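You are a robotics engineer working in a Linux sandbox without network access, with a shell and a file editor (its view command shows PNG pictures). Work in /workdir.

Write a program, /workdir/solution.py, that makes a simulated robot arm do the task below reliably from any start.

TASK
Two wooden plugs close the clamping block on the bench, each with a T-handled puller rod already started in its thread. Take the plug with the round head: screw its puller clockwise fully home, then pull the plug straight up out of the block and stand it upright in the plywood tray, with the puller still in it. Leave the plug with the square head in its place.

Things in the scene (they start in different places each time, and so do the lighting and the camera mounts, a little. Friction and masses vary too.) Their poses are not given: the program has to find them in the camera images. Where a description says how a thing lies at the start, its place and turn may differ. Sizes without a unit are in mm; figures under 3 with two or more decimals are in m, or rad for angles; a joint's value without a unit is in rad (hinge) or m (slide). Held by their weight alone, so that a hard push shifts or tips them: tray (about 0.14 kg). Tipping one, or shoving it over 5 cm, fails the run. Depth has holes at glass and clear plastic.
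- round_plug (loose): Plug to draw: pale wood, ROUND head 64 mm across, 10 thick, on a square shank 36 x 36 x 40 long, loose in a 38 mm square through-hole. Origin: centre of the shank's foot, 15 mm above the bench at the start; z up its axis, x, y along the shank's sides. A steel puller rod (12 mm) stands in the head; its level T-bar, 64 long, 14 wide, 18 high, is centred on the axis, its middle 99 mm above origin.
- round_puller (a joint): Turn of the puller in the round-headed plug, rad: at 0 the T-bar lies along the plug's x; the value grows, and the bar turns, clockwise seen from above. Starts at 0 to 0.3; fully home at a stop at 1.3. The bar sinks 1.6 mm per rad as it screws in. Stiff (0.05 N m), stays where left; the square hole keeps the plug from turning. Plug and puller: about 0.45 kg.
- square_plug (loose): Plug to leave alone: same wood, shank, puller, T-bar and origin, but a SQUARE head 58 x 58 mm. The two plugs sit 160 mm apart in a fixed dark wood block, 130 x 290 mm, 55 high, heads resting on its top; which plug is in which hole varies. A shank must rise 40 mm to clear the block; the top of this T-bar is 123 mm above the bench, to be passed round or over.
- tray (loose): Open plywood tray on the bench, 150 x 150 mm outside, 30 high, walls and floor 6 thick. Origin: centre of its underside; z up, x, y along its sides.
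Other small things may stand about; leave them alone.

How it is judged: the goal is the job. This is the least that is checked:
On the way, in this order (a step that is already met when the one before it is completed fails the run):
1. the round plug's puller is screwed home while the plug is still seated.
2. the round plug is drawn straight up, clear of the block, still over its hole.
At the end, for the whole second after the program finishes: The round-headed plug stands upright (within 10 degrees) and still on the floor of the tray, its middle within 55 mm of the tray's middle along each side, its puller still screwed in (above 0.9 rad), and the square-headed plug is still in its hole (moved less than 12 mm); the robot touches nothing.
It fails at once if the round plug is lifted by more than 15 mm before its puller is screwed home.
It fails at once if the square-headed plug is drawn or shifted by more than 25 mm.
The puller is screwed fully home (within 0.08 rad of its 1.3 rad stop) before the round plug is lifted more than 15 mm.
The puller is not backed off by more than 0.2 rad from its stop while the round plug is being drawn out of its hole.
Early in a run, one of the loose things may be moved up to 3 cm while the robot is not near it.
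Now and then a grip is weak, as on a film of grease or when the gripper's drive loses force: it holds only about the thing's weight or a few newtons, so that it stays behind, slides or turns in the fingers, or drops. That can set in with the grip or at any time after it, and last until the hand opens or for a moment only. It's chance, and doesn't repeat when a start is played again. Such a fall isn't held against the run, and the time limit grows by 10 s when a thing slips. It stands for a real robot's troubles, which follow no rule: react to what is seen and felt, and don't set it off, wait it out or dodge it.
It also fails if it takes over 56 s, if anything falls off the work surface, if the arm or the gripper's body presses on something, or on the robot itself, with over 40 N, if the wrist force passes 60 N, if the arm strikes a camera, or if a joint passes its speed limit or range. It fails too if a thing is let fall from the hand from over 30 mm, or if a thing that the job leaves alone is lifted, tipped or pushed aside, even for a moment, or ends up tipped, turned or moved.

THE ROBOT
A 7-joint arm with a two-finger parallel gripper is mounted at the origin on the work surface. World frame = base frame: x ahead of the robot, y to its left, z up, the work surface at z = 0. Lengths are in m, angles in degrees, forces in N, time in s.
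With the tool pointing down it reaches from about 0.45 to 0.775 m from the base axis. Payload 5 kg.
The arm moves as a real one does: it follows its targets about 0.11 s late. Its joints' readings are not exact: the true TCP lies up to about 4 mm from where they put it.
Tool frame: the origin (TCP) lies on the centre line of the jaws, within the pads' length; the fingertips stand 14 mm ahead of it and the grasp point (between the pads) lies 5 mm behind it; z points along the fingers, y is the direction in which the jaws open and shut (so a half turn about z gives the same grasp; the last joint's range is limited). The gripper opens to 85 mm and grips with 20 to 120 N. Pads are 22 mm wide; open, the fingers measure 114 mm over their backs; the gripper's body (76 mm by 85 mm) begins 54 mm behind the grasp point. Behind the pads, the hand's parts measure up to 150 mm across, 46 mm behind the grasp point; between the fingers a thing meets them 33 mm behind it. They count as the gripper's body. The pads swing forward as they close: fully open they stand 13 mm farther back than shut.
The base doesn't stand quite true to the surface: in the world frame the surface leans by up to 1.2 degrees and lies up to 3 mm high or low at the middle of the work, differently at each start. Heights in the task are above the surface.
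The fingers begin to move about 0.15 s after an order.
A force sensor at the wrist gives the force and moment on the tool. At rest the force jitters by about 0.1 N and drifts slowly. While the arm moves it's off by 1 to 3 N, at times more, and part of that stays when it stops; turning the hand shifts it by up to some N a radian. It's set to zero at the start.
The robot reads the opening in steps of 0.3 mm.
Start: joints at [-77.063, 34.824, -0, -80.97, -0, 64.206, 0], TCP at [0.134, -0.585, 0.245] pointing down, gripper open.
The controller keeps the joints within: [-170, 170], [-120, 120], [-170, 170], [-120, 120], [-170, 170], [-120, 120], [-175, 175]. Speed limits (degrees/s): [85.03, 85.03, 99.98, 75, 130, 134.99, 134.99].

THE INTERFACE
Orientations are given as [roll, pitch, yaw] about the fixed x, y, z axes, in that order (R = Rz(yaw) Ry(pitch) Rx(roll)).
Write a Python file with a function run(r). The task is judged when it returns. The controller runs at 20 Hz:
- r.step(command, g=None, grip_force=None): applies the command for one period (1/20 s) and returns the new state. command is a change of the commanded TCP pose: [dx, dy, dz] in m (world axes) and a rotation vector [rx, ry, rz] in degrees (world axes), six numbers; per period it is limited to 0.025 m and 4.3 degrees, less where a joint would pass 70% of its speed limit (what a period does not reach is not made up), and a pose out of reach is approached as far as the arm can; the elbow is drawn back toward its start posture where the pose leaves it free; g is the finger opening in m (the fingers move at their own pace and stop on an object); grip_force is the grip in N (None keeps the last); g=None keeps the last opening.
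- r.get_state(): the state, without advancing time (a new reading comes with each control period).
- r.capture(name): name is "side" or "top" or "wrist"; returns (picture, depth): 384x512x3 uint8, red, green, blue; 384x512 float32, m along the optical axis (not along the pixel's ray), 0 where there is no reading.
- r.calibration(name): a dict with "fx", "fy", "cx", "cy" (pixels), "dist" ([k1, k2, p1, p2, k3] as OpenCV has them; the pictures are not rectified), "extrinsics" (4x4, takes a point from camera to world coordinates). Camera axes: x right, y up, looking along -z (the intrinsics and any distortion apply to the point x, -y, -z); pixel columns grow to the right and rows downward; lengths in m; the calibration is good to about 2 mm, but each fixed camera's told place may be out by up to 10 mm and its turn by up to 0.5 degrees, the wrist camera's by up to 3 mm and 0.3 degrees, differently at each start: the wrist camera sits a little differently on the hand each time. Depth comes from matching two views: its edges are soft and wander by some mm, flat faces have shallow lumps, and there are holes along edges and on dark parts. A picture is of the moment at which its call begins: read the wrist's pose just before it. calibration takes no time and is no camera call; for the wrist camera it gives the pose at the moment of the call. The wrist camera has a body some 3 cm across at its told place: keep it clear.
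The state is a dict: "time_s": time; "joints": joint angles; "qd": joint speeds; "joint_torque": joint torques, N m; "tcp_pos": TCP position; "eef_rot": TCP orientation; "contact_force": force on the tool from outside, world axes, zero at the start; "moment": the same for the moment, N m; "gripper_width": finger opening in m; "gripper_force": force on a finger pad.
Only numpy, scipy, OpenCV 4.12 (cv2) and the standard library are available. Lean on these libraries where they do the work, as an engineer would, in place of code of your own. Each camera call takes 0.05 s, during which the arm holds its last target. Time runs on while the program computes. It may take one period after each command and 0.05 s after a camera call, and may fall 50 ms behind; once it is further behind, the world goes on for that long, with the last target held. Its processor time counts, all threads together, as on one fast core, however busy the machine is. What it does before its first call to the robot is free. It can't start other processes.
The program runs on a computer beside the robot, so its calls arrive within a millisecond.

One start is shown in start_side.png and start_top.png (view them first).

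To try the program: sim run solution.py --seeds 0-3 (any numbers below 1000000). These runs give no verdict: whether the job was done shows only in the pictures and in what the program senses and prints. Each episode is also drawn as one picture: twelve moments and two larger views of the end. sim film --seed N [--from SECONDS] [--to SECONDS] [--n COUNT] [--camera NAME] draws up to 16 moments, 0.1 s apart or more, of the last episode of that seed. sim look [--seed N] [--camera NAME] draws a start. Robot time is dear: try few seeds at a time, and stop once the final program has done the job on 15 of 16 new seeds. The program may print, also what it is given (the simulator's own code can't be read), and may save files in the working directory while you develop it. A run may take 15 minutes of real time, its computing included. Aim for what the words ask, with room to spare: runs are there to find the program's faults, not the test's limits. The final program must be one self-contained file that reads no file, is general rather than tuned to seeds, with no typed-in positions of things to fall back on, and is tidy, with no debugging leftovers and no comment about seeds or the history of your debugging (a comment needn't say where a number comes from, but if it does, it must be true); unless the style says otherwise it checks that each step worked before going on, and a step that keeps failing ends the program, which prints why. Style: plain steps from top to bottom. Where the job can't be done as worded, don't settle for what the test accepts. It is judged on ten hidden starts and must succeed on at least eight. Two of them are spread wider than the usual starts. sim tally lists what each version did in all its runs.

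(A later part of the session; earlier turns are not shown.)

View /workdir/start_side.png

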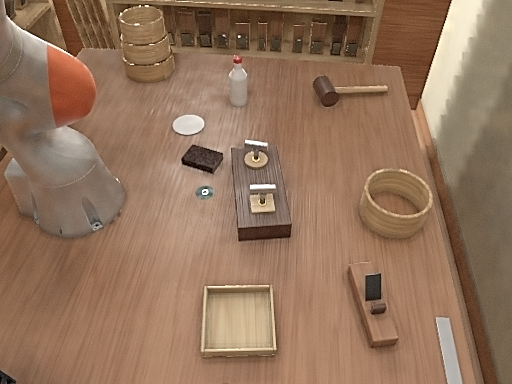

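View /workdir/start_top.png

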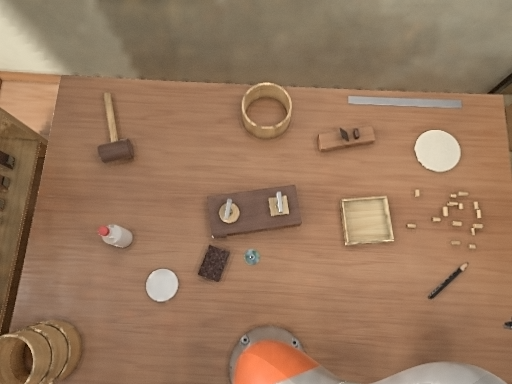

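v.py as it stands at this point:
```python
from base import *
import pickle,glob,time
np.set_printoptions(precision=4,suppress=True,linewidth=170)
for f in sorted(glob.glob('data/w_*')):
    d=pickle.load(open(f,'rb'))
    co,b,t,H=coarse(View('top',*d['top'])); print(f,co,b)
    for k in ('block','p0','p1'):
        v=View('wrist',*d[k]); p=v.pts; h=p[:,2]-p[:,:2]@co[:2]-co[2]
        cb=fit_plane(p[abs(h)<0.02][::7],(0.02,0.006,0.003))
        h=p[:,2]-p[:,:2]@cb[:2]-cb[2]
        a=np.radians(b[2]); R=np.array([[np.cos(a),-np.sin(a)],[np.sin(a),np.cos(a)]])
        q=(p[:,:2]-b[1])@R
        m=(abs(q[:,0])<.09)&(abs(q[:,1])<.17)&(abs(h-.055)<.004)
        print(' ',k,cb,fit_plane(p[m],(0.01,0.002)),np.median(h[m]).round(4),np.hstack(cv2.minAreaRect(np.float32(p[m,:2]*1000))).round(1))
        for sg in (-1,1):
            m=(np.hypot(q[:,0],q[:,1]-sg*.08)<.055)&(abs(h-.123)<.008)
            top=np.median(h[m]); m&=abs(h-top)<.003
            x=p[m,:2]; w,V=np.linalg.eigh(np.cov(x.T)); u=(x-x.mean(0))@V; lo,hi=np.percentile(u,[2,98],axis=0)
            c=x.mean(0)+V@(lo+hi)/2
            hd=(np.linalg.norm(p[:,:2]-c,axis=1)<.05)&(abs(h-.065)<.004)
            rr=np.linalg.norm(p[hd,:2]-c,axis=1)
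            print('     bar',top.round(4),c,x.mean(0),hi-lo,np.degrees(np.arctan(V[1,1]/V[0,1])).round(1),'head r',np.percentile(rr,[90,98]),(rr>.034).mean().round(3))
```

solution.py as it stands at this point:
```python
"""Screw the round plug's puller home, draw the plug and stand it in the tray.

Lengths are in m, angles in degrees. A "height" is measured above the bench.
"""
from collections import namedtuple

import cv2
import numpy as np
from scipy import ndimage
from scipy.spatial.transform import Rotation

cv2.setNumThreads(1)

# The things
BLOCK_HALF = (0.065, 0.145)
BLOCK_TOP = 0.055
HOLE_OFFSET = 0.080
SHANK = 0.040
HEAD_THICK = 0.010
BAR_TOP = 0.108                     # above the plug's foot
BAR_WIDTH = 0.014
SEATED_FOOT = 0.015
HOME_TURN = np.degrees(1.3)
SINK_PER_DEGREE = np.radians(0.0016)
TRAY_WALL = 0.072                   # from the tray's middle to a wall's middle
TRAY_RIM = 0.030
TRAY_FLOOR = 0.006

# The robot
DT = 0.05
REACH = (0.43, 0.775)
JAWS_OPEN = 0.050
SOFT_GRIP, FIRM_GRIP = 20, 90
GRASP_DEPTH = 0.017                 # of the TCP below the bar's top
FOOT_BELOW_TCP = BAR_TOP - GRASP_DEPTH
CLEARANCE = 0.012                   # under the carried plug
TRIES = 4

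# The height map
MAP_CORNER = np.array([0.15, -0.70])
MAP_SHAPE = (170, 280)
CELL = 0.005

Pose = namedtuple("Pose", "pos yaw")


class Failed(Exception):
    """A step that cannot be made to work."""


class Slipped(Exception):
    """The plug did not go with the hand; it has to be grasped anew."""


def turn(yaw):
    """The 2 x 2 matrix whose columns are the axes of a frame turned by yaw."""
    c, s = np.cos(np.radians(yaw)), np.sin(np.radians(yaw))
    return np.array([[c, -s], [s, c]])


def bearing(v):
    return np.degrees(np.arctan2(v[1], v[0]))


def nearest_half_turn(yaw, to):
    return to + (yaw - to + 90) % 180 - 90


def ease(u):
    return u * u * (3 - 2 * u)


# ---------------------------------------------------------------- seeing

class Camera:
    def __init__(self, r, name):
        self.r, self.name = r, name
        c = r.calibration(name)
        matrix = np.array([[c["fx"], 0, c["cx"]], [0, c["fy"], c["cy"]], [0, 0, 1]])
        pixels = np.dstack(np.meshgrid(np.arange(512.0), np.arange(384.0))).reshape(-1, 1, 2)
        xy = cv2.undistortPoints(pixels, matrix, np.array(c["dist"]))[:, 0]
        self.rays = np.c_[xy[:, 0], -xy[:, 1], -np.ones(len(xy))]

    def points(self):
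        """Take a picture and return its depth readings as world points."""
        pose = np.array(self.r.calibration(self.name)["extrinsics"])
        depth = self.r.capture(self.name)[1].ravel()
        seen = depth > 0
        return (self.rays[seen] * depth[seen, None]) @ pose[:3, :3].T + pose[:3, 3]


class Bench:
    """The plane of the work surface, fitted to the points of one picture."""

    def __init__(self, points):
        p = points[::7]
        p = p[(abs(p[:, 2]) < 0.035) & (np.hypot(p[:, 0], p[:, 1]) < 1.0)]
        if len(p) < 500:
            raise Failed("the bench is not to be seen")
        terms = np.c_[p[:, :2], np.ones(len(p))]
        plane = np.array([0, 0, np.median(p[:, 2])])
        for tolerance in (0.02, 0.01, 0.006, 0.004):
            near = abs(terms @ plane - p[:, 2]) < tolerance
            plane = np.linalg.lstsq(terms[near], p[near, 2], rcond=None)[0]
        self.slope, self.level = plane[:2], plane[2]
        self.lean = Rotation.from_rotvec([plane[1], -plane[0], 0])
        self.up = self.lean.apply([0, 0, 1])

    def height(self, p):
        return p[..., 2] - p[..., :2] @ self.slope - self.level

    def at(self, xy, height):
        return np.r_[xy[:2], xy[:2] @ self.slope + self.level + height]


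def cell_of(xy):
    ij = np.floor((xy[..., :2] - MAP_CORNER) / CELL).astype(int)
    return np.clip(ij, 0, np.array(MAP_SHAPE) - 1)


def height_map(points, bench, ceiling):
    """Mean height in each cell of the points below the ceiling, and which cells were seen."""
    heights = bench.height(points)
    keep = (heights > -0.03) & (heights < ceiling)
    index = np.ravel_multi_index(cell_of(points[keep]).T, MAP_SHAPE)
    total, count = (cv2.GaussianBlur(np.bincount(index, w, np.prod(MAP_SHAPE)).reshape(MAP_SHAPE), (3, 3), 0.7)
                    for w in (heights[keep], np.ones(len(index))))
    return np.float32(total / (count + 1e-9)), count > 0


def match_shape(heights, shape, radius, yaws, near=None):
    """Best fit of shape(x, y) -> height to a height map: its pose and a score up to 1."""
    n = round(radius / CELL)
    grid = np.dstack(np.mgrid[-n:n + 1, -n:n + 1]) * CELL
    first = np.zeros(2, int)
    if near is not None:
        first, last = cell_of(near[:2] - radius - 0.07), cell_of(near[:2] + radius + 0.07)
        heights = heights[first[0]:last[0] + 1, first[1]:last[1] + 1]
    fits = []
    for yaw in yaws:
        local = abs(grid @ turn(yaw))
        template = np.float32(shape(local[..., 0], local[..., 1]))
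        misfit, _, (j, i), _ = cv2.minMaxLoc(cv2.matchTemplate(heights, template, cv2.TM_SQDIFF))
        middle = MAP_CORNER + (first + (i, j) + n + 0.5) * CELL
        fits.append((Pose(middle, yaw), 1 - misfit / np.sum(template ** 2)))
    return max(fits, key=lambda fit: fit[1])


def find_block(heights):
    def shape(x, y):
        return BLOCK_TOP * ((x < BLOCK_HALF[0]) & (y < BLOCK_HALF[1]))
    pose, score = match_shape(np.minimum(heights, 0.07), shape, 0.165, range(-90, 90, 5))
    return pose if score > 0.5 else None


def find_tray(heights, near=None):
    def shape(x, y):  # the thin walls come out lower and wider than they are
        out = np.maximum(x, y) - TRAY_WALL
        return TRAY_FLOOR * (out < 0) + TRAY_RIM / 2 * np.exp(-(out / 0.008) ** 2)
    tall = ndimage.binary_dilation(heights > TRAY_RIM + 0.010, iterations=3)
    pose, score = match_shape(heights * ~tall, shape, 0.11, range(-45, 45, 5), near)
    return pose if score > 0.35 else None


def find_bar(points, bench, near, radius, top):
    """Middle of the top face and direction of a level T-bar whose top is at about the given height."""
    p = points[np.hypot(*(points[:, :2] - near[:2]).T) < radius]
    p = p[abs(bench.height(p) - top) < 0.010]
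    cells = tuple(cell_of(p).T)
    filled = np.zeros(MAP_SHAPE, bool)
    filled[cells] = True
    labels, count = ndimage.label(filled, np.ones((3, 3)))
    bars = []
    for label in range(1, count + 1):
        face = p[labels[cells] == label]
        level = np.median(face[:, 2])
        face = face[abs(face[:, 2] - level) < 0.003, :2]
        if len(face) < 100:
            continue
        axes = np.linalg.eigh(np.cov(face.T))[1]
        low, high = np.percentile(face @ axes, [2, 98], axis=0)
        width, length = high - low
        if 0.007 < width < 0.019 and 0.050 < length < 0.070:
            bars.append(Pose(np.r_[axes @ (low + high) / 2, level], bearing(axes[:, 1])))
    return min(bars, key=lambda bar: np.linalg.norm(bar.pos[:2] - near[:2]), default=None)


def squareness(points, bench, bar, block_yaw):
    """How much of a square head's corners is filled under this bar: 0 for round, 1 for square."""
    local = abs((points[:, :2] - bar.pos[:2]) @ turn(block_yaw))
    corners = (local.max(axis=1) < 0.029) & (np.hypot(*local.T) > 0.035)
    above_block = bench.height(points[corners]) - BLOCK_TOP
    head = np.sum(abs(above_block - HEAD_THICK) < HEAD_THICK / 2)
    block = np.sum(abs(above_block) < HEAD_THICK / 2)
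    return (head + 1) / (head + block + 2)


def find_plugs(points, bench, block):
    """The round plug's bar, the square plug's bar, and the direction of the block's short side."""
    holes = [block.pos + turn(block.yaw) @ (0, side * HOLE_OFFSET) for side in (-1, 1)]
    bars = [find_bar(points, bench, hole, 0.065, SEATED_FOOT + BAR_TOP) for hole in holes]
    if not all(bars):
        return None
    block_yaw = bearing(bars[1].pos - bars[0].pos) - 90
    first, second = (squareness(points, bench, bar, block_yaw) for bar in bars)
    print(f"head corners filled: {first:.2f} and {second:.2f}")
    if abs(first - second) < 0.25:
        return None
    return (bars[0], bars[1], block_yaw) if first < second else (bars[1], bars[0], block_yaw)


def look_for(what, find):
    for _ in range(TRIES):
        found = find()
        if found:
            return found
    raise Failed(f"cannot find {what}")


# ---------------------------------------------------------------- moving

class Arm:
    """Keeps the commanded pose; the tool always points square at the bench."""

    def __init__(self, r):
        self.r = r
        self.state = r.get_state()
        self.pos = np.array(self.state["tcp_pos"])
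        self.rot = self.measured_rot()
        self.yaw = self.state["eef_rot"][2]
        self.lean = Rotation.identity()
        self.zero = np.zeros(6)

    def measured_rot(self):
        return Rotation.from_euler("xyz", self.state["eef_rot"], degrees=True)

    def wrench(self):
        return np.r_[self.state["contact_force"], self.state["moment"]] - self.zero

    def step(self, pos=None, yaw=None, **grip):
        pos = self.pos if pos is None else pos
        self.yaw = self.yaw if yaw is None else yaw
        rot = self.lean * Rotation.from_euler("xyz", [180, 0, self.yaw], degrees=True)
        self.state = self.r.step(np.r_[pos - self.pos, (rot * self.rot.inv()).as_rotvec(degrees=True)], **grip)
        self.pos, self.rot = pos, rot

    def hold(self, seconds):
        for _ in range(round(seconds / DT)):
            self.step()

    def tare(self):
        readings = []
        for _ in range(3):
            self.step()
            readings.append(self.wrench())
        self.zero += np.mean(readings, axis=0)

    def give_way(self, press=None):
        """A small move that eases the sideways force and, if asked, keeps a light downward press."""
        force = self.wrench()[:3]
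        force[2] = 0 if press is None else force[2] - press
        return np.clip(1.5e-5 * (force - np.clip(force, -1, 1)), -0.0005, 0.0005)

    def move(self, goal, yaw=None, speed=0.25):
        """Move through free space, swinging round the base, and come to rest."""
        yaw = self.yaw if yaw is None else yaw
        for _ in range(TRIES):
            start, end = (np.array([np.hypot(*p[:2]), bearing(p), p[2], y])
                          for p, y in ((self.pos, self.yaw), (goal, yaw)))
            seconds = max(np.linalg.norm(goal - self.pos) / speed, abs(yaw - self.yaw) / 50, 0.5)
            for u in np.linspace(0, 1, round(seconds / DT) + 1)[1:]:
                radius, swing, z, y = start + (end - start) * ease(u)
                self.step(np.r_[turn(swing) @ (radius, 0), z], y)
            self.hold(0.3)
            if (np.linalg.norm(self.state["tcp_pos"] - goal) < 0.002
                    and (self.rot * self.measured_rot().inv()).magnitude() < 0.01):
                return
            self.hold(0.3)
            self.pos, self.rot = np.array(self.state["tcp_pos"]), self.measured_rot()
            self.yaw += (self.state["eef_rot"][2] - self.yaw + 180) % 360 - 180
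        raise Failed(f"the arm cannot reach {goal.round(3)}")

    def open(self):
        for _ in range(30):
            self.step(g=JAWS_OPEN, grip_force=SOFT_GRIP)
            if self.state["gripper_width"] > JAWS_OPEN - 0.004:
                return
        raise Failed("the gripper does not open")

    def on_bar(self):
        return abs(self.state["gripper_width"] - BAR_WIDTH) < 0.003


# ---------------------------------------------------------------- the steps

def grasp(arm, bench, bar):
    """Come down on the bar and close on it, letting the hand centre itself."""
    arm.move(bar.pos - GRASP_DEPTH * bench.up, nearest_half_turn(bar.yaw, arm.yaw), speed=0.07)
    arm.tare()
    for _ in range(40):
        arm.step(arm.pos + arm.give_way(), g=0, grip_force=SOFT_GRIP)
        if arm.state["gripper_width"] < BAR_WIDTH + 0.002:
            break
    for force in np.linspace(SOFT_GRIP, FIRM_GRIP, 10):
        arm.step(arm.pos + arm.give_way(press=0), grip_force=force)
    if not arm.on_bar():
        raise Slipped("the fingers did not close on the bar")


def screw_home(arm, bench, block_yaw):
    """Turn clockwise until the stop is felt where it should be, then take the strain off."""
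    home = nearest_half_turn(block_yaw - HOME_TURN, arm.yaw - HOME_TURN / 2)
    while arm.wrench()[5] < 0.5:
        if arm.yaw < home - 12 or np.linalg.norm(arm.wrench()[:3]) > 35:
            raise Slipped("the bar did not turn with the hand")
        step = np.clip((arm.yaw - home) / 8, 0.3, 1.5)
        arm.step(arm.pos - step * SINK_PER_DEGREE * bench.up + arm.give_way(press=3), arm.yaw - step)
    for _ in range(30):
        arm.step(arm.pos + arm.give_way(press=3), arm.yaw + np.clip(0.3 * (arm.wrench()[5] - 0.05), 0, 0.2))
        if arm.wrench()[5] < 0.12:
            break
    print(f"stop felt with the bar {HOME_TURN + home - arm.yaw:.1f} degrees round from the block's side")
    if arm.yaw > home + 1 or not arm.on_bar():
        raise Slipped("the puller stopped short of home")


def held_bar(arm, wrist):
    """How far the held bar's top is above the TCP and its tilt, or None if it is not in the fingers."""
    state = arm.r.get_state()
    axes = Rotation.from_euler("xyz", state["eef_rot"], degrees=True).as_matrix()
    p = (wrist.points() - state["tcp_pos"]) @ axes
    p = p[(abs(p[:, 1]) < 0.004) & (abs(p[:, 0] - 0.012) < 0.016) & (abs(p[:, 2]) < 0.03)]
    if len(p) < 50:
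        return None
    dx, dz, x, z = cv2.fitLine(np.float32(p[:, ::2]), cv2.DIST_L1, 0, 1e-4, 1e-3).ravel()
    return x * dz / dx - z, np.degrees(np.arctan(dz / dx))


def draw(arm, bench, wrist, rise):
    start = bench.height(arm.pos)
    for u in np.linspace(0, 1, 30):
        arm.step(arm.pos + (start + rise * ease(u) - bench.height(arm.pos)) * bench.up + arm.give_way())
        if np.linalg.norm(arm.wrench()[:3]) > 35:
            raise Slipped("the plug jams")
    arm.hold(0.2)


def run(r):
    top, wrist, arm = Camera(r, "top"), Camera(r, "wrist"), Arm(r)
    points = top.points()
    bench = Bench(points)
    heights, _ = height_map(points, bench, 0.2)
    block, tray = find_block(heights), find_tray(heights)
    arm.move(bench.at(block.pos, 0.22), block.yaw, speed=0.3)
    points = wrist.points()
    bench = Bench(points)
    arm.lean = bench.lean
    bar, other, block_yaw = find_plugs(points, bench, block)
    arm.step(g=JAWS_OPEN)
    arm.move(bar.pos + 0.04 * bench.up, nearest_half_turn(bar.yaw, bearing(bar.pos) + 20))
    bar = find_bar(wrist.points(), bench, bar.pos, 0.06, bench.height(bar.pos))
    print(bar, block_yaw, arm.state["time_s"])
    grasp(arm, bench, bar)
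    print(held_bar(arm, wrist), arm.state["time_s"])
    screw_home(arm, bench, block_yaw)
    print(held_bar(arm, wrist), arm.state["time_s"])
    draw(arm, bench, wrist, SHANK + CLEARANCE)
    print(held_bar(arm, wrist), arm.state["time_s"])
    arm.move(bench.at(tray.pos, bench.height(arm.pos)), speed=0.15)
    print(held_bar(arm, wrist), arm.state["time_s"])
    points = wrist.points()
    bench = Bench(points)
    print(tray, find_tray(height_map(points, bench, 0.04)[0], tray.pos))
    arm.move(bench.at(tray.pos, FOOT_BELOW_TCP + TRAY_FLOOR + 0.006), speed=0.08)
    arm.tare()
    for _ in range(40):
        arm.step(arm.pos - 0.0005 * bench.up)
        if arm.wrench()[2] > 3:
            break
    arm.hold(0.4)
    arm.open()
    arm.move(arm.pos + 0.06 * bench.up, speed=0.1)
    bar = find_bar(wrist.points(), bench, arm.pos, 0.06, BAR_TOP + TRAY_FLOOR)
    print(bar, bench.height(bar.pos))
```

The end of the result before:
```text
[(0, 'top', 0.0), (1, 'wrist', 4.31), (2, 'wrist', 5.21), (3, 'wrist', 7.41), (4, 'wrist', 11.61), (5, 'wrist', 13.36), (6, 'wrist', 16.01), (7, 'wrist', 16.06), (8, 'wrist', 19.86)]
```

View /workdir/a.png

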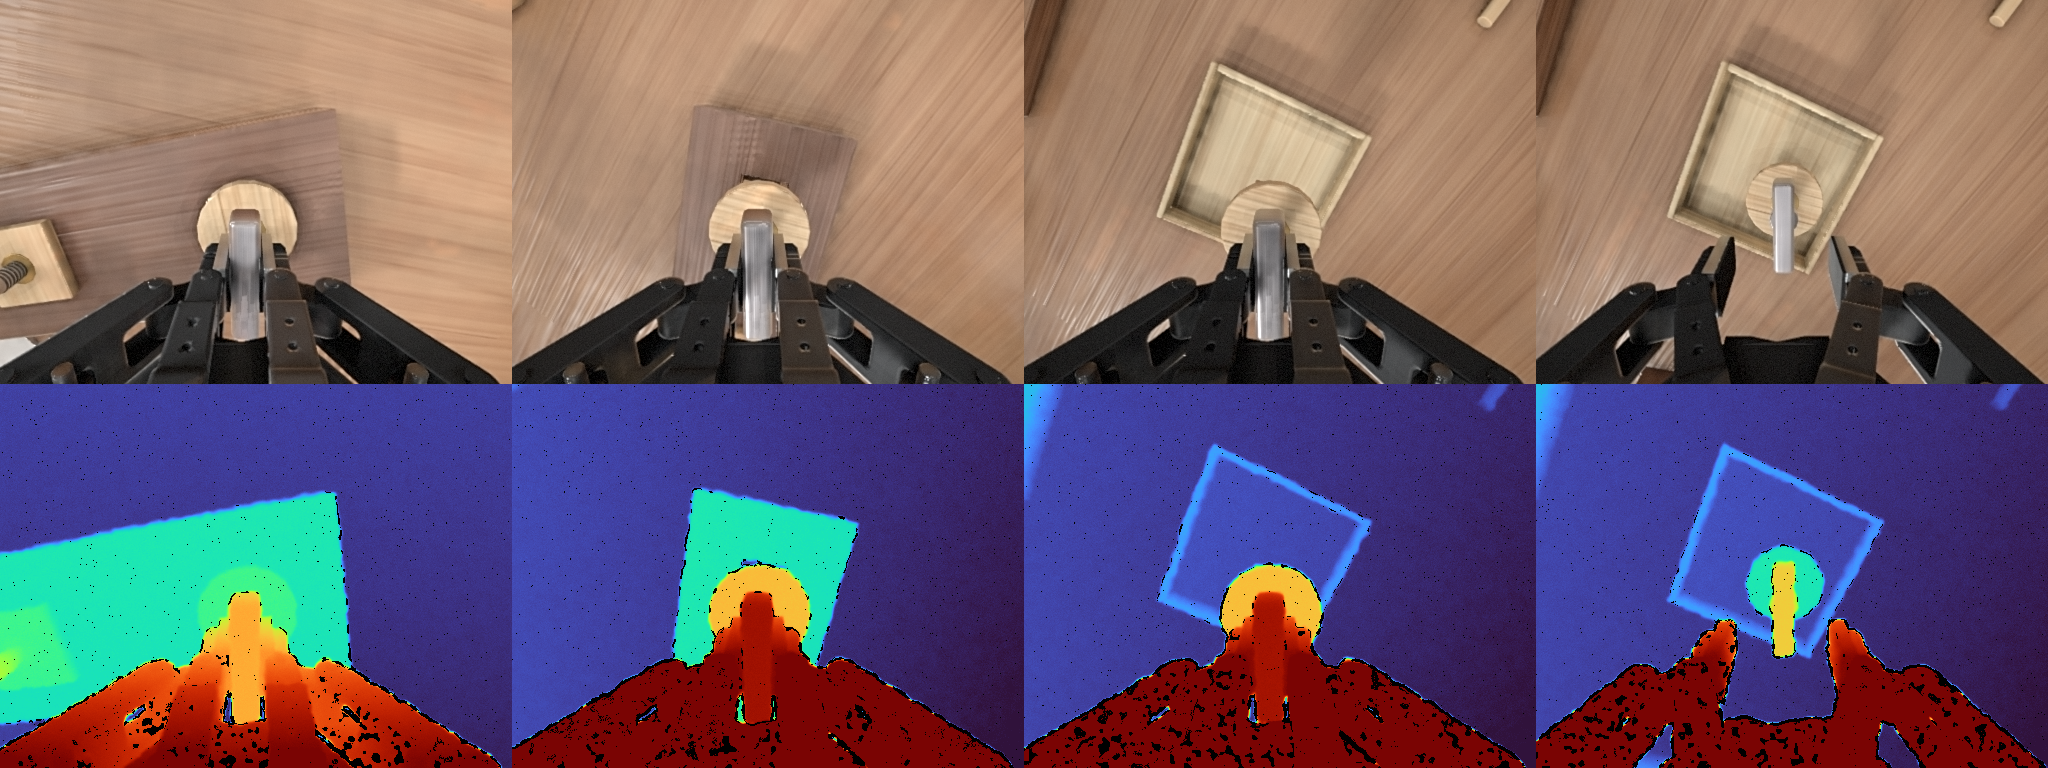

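```bash
cd /workdir; python3 - <<'E'
s=open('solution.py').read()
s=s[:s.index('def held_bar')]
s=s.replace('from scipy import ndimage\n','from scipy import ndimage, sparse\nfrom scipy.sparse.csgraph import dijkstra\n')
s=s.replace('CELL = 0.005\n','CELL = 0.005\nMAP_XY = MAP_CORNER + (np.dstack(np.indices(MAP_SHAPE)) + 0.5) * CELL\n')
s=s.replace('''# ---------------------------------------------------------------- moving
''','''# ---------------------------------------------------------------- planning

def within(xy, radius):
    return np.linalg.norm(MAP_XY - xy[:2], axis=2) < radius


def highest_within(heights, radius):
    n = 2 * round(radius / CELL) + 1
    return cv2.dilate(heights, cv2.getStructuringElement(cv2.MORPH_ELLIPSE, (n, n)))


class Terrain:
    """What the carried plug has to pass, and where it could be stood down on the way."""

    def __init__(self, heights, block, hole, square_plug, tray):
        past_edge = (abs((MAP_XY - block.pos) @ turn(block.yaw)) - BLOCK_HALF).max(axis=2)
        heights = np.where(past_edge < 0.025, np.float32(BLOCK_TOP * (past_edge < 0)), heights)
        heights[within(square_plug, 0.041)] = SEATED_FOOT + BAR_TOP

        # The lowest the foot can go before the plug or the hand above it meets something.
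        lowest = np.maximum(highest_within(heights, 0.045), highest_within(heights, 0.100) - 0.105)
        self.carry_height = np.maximum(lowest, TRAY_RIM) + CLEARANCE
        reachable = within(np.zeros(2), REACH[1]) & ~within(np.zeros(2), REACH[0])
        self.cost = 1 + (highest_within(self.carry_height, 0.010) / 0.07) ** 4 + 50 * ~reachable

        self.floor = np.where(within(tray.pos, 0.14), TRAY_FLOOR, 0.0)
        self.floor[past_edge < 0] = BLOCK_TOP
        on_block = (past_edge < -0.012) & ~within(hole, 0.032)
        on_bench = (past_edge > 0) & ~within(tray.pos, 0.15)
        self.flat = (on_block | on_bench) & (lowest < self.floor + 0.007) & reachable
        self.flat |= within(tray.pos, 0.010)

    def route(self, start, goal):
        """A low, smooth way for the plug's foot, as rows of x, y and height 1 mm apart."""
        ids = np.arange(self.cost.size).reshape(MAP_SHAPE)
        pairs = [(ids[1:], ids[:-1]), (ids[:, 1:], ids[:, :-1]),
                 (ids[1:, 1:], ids[:-1, :-1]), (ids[1:, :-1], ids[:-1, 1:])]
        a, b = (np.concatenate([side.ravel() for side in sides]) for sides in zip(*pairs))
        xy, cost = MAP_XY.reshape(-1, 2), self.cost.ravel()
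        weights = np.linalg.norm(xy[a] - xy[b], axis=1) * (cost[a] + cost[b])
        graph = sparse.csr_matrix((weights, (a, b)), shape=(ids.size, ids.size))
        _, onward = dijkstra(graph, directed=False, indices=ids[tuple(cell_of(goal))], return_predecessors=True)
        cells = [ids[tuple(cell_of(start))]]
        while onward[cells[-1]] >= 0:
            cells.append(onward[cells[-1]])

        way = np.vstack([[start[:2]] * 12, xy[cells[1:-1]], [goal[:2]] * 12])
        way = ndimage.gaussian_filter1d(way, 3, axis=0, mode="nearest")
        heights = ndimage.maximum_filter1d(self.carry_height[tuple(cell_of(way).T)], 5)
        way = np.c_[way, ndimage.uniform_filter1d(heights, 5)]
        along = np.r_[0, np.cumsum(np.linalg.norm(np.diff(way, axis=0), axis=1))]
        marks = np.arange(0, along[-1] + 0.001, 0.001)
        return np.column_stack([np.interp(marks, along, column) for column in way.T])

    def nearest_flat(self, pos):
        """The nearest place where the plug can stand, and its height."""
        places = MAP_XY[self.flat]
        nearest = np.argmin(np.linalg.norm(places - pos[:2], axis=1))
        return places[nearest], self.floor[self.flat][nearest]


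# ---------------------------------------------------------------- moving
''')
s+='''def slide_and_tilt(arm, wrist):
    """How far the bar has slid down the pads and tipped; raises Slipped if it has left them."""
    state = arm.r.get_state()
    axes = Rotation.from_euler("xyz", state["eef_rot"], degrees=True).as_matrix()
    p = (wrist.points() - state["tcp_pos"]) @ axes
    p = p[(abs(p[:, 1]) < 0.003) & (abs(p[:, 0]) < 0.026) & (abs(p[:, 2]) < 0.028)]
    if len(p) < 50 or arm.state["gripper_width"] < BAR_WIDTH / 2:
        raise Slipped("the plug has left the fingers")
    dx, dz, x, z = cv2.fitLine(np.float32(p[:, ::2]), cv2.DIST_L1, 0, 1e-4, 1e-3).ravel()
    return GRASP_DEPTH + z - x * dz / dx, np.degrees(np.arctan(dz / dx))


def check_grip(arm, wrist):
    slide, tilt = slide_and_tilt(arm, wrist)
    if slide > 0.005 or abs(tilt) > 6:
        raise Slipped(f"the bar has slid {slide * 1000:.0f} mm and tipped {abs(tilt):.0f} degrees in the fingers")


def lift(arm, bench, wrist, foot_height):
    """Pull the plug straight up, giving way to the sides of its hole."""
    start, end = bench.height(arm.pos), foot_height + FOOT_BELOW_TCP
    for i, u in enumerate(np.linspace(0, 1, 24)):
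        rise = start + (end - start) * ease(u) - bench.height(arm.pos)
        arm.step(arm.pos + rise * bench.up + arm.give_way())
        if np.linalg.norm(arm.wrench()[:3]) > 30:
            raise Slipped("the plug jams")
        if i % 4 == 3:
            check_grip(arm, wrist)
    arm.hold(0.05)
    check_grip(arm, wrist)


def carry(arm, bench, wrist, route):
    """Follow the route at up to 0.12 m/s, watching the bar and feeling for the plug's weight."""
    weight, done, steps = arm.wrench()[:3], 0, 0
    while done < len(route) - 1:
        steps += 1
        done += min(6, 2 * steps, (len(route) - done + 1) // 3)
        arm.step(bench.at(route[done], route[done, 2] + FOOT_BELOW_TCP))
        change = arm.wrench()[:3] - weight
        if np.linalg.norm(change) > 12:
            raise Slipped("the plug has met something")
        if steps % 4 == 0 or change[2] > 3 or not arm.on_bar():
            check_grip(arm, wrist)
    arm.hold(0.15)


def lower(arm, bench, wrist, xy, floor):
    """Bring the plug over xy and lower it until it is felt to stand on what is at that height."""
    for steps in range(160):
        if steps % 3 == 0:
            slide, _ = slide_and_tilt(arm, wrist)
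        hand_gap = bench.height(arm.pos) - FOOT_BELOW_TCP - floor
        aside = bench.at(xy, floor + FOOT_BELOW_TCP) + hand_gap * bench.up - arm.pos
        distance = np.linalg.norm(aside)
        if arm.wrench()[2] > 2 or np.linalg.norm(arm.wrench()[:2]) > 15 or hand_gap < -0.007:
            break
        down = np.clip((hand_gap - slide - 0.001) / 4, 0.00025, 0.005) if distance < 0.005 else 0
        arm.step(arm.pos + aside * 0.005 / max(distance, 0.005) - down * bench.up)
    arm.step(arm.pos + np.clip(arm.state["tcp_pos"] - arm.pos, -0.01, 0.01))
    for _ in range(5):
        arm.step(arm.pos + arm.give_way(press=1))


def put_down(arm, bench, wrist, xy, floor):
    """Stand the plug down if it is still in the fingers, let go, and rise clear of it."""
    try:
        lower(arm, bench, wrist, xy, floor)
    except Slipped:
        arm.hold(0.2)
    arm.open()
    arm.move(arm.pos + max(0.19 - bench.height(arm.pos), 0.06) * bench.up, speed=0.12)


def find_standing_plug(points, bench, near, square_plug):
    """The round plug's bar, be the plug in its hole, in the tray, on the bench or on the block."""
    points = points[np.hypot(*(points[:, :2] - square_plug[:2]).T) > 0.036]
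    for foot in np.arange(0, BLOCK_TOP + 0.01, 0.012):
        bar = find_bar(points, bench, near, 0.16, foot + BAR_TOP)
        if bar:
            return bar
    return None


def within_reach(xy):
    radius = np.linalg.norm(xy)
    return xy * np.clip(radius, *REACH) / radius


def do_job(r):
    top, wrist, arm = Camera(r, "top"), Camera(r, "wrist"), Arm(r)

    # 1. Find the block and the tray from above.
    points = top.points()
    bench = Bench(points)
    heights = height_map(points, bench, 0.22)
    rough = look_for("the block", lambda: find_block(height_map(top.points(), bench, 0.22)))
    tray = look_for("the tray", lambda: find_tray(height_map(top.points(), bench, 0.22)))

    # 2. Look at the block with the wrist camera and tell the plugs apart.
    arm.move(bench.at(within_reach(rough.pos), 0.22), rough.yaw, speed=0.33)
    bench = Bench(wrist.points())
    bar, square, block_yaw = look_for("the two plugs", lambda: find_plugs(wrist.points(), bench, rough))
    block, hole = Pose((bar.pos + square.pos)[:2] / 2, block_yaw), bar.pos
    arm.lean = bench.lean
    arm.step(g=JAWS_OPEN)

    # 3. Take the top camera's error out of what it saw, and map the way to the tray.
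    error = block.pos - rough.pos
    tray = Pose(tray.pos + error, tray.yaw)
    terrain = Terrain(ndimage.shift(heights, error / CELL, order=1), block, hole, square.pos, tray)

    for _ in range(TRIES):
        # 4. Line the hand up over the bar and measure it again from close by.
        arm.move(bar.pos + 0.04 * bench.up, nearest_half_turn(bar.yaw, bearing(bar.pos) + 15))
        bench = Bench(wrist.points())
        bar = look_for("the T-bar", lambda: find_bar(wrist.points(), bench, bar.pos, 0.06, bench.height(bar.pos)))
        seated = np.linalg.norm((bar.pos - hole)[:2]) < 0.012
        route = terrain.route(bar.pos, within_reach(tray.pos))
        place = bar.pos[:2], bench.height(bar.pos) - BAR_TOP
        try:
            # 5. Grasp the bar, screw the puller home and draw the plug.
            grasp(arm, bench, bar)
            if seated:
                screw_home(arm, bench, block.yaw)
            place = arm.pos[:2], bench.height(arm.pos) - FOOT_BELOW_TCP
            lift(arm, bench, wrist, route[0, 2])

            # 6. Carry it over the tray and find that again, as it may have been moved.
            place = None
            carry(arm, bench, wrist, route)
            bench = Bench(wrist.points())
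            tray = look_for("the tray", lambda: find_tray(height_map(wrist.points(), bench, 0.07), tray.pos))
            place = within_reach(tray.pos), TRAY_FLOOR
        except Slipped as why:
            print(f"{arm.state['time_s']:.1f} s: {why}")

        # 7. Stand the plug down: in the tray or, after a slip, as near as can be.
        put_down(arm, bench, wrist, *(place or terrain.nearest_flat(arm.pos)))

        # 8. See where it stands. Unless that is well inside the tray, take it again.
        bench = Bench(wrist.points())
        bar = look_for("the round plug standing upright",
                       lambda: find_standing_plug(wrist.points(), bench, arm.pos, square.pos))
        if np.linalg.norm(bar.pos[:2] - tray.pos) < 0.10:
            tray = look_for("the tray", lambda: find_tray(height_map(wrist.points(), bench, 0.038), tray.pos))
            off_middle = abs((bar.pos[:2] - tray.pos) @ turn(tray.yaw)).max()
            if off_middle < 0.042 and abs(bench.height(bar.pos) - TRAY_FLOOR - BAR_TOP) < 0.007:
                print(f"done: the plug stands in the tray, {off_middle * 1000:.0f} mm from its middle")
                return
    raise Failed(f"the plug is not in the tray after {TRIES} tries")


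def run(r):
    try:
        do_job(r)
    except Failed as why:
        print(f"stopped: {why}")
'''
s=s.replace('''    """Mean height in each cell of the points below the ceiling, and which cells were seen."""''','''    """Mean height in each cell of the points below the ceiling; 0 where nothing was seen."""''').replace("return np.float32(total / (count + 1e-9)), count > 0","return np.float32(total / (count + 1e-9))")
open('solution.py','w').write(s)
E
cat solution.py wrap.txt > test.py
cat > v.py <<'E'
from solution import *
import pickle,glob,time
class R:
    def __init__(s,d): s.d=d
    def calibration(s,n): return s.d[n][2]
    def capture(s,n): return s.d[n][:2]
ims=[]
for f in sorted(glob.glob('data/s_*')):
    p=Camera(R(pickle.load(open(f,'rb'))),'top').points(); b=Bench(p); H=height_map(p,b,.22)
    bl,tr=find_block(H),find_tray(H)
    hs=[bl.pos+turn(bl.yaw)@(0,k*.08) for k in (1,-1)]
    t0=time.time();T=Terrain(H,bl,hs[0],hs[1],tr); ro=T.route(hs[0],within_reach(tr.pos)); print(bl,tr,len(ro),ro[:,2].max(),time.time()-t0)
    im=cv2.applyColorMap(np.uint8(np.clip((T.carry_height+H)/.28,0,1)*255),cv2.COLORMAP_TURBO)
    im[T.flat]=im[T.flat]//2
    im[tuple(cell_of(ro).T)]=255
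    ims.append(cv2.resize(im[::-1,::-1],None,fx=2,fy=2,interpolation=0))
cv2.imwrite('a.png',np.vstack([np.hstack(ims[:3]),np.hstack(ims[3:])]))
E
python3 v.py
```

View /workdir/a.png

```text
Pose(pos=array([0.4325, 0.1975]), yaw=20) Pose(pos=array([ 0.5275, -0.2175]), yaw=10) 666 0.06700000166893005 0.05252957344055176
Pose(pos=array([0.5725, 0.2175]), yaw=-5) Pose(pos=array([ 0.5225, -0.1825]), yaw=-5) 569 0.06700000166893005 0.03755521774291992
Pose(pos=array([0.5075, 0.1375]), yaw=5) Pose(pos=array([ 0.4375, -0.2525]), yaw=10) 610 0.06700000166893005 0.03976750373840332
Pose(pos=array([0.6125, 0.0975]), yaw=-5) Pose(pos=array([ 0.4325, -0.1425]), yaw=-15) 401 0.06700000166893005 0.04356837272644043
Pose(pos=array([0.4525, 0.2375]), yaw=35) Pose(pos=array([ 0.5375, -0.1725]), yaw=-10) 528 0.06700000166893005 0.0421750545501709
Pose(pos=array([0.5675, 0.2225]), yaw=10) Pose(pos=array([ 0.5425, -0.1925]), yaw=-10) 565 0.06700000166893005 0.05126166343688965
```

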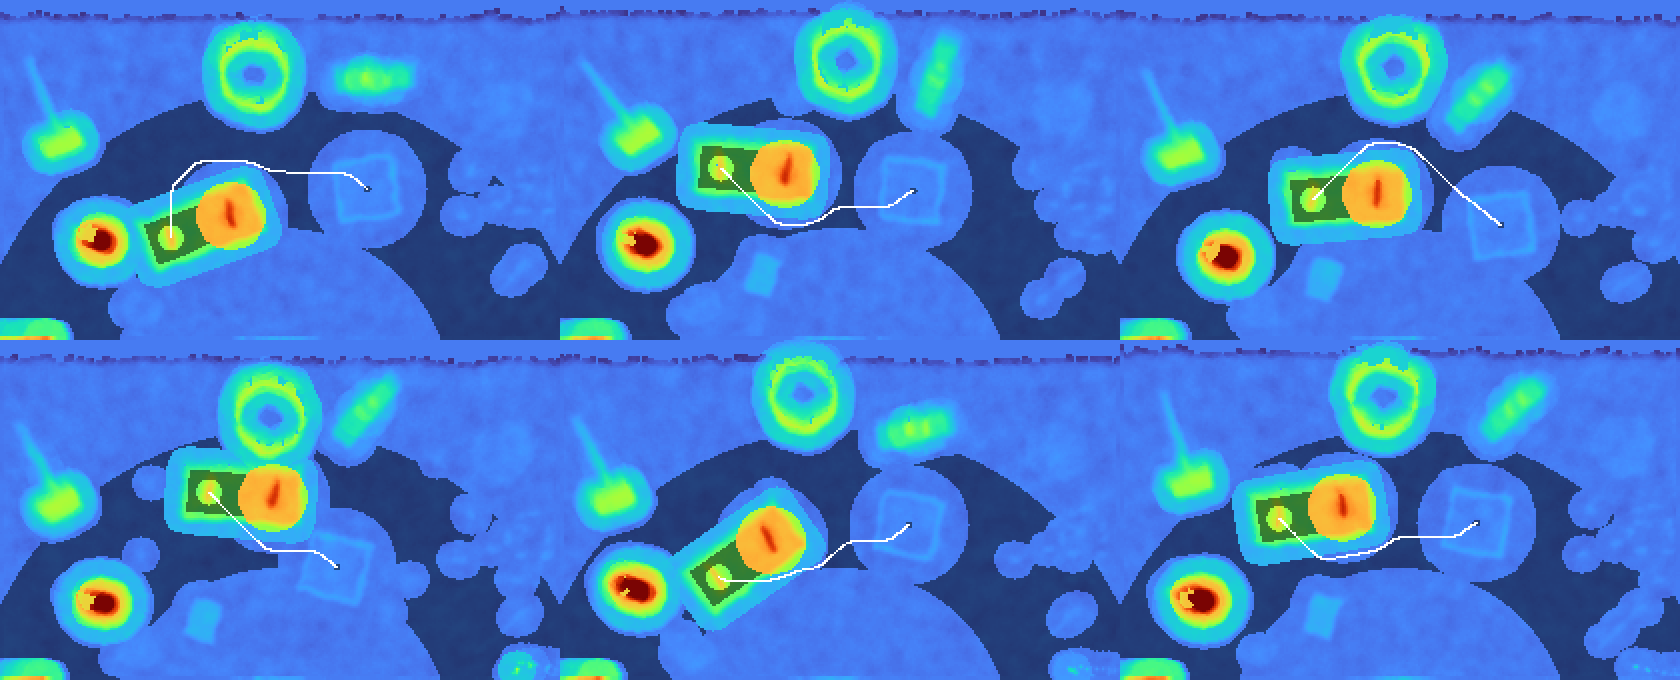

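```bash
cd /workdir; python3 - <<'E'
s=open('solution.py').read()
s=s.replace('''    def nearest_flat(self, pos):
        """The nearest place where the plug can stand, and its height."""
        places = MAP_XY[self.flat]
        nearest = np.argmin(np.linalg.norm(places - pos[:2], axis=1))
        return places[nearest], self.floor[self.flat][nearest]
''','''    def nearest_flat(self, hand, bench):
        """The nearest place lower than the carried plug where it can stand, and its height."""
        usable = self.flat & (self.floor < bench.height(hand) - FOOT_BELOW_TCP)
        nearest = np.argmin(np.linalg.norm(MAP_XY[usable] - hand[:2], axis=1))
        return MAP_XY[usable][nearest], self.floor[usable][nearest]
''').replace("terrain.nearest_flat(arm.pos)","terrain.nearest_flat(arm.pos, bench)")
open('solution.py','w').write(s)
E
cat solution.py wrap.txt > test.py; sim run test.py --seeds 4-7
```

```text
seed 4: ran (21.81 s, 0.06 s of it while the program computed)
  peaks (forces smoothed over 0.04 s; joint_speed as a share of its limit): {'wrist_N': 14.07, 'joint_speed': 0.49}
  printed:
    key 242845
    head corners filled: 0.06 and 0.49
    stop felt with the bar 78.2 degrees round from the block's side
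    done: the plug stands in the tray, 5 mm from its middle
seed 5: stopped at 24.20 s: the program stopped with an error, or used up its computing time (24.2 s)
  peaks (forces smoothed over 0.04 s; joint_speed as a share of its limit): {'wrist_N': 9.8, 'joint_speed': 0.5}
  printed:
    Traceback (most recent call last):
      File "/workdir/test.py", line 563, in run
        finally: _pk.dump((w.log,w.caps),open('data/l_%d.pkl'%k,'wb'))
                 ~~~~~~~~^^^^^^^^^^^^^^^^^^^^^^^^^^^^^^^^^^^^^^^^^^^^^
    OSError: [Errno 27] File too large
    key 239261
    head corners filled: 0.69 and 0.02
    stop felt with the bar 78.0 degrees round from the block's side
    done: the plug stands in the tray, 5 mm from its middle
seed 6: stopped at 23.85 s: the program stopped with an error, or used up its computing time (23.85 s, 0.05 s of it while the program computed)
  peaks (forces smoothed over 0.04 s; joint_speed as a share of its limit): {'wrist_N': 8.11, 'joint_speed': 0.49}
  printed:
    Traceback (most recent call last):
      File "/workdir/test.py", line 563, in run
        finally: _pk.dump((w.log,w.caps),open('data/l_%d.pkl'%k,'wb'))
                 ~~~~~~~~^^^^^^^^^^^^^^^^^^^^^^^^^^^^^^^^^^^^^^^^^^^^^
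    OSError: [Errno 27] File too large
    key 281325
    head corners filled: 0.68 and 0.01
    stop felt with the bar 77.9 degrees round from the block's side
    done: the plug stands in the tray, 7 mm from its middle
seed 7: stopped at 23.75 s: the program stopped with an error, or used up its computing time (23.75 s)
  peaks (forces smoothed over 0.04 s; joint_speed as a share of its limit): {'wrist_N': 8.94, 'joint_speed': 0.53}
  printed:
    Traceback (most recent call last):
      File "/workdir/test.py", line 563, in run
        finally: _pk.dump((w.log,w.caps),open('data/l_%d.pkl'%k,'wb'))
                 ~~~~~~~~^^^^^^^^^^^^^^^^^^^^^^^^^^^^^^^^^^^^^^^^^^^^^
    OSError: [Errno 27] File too large
    key 211472
    head corners filled: 0.07 and 0.40
    stop felt with the bar 78.3 degrees round from the block's side
    done: the plug stands in the tray, 0 mm from its middle
seed 4 drawn, picture: /workdir/pics/film_14_4.png
seed 5 drawn, picture: /workdir/pics/film_14_5.png
seed 6 drawn, picture: /workdir/pics/film_14_6.png
seed 7 drawn, picture: /workdir/pics/film_14_7.png
4 run
```

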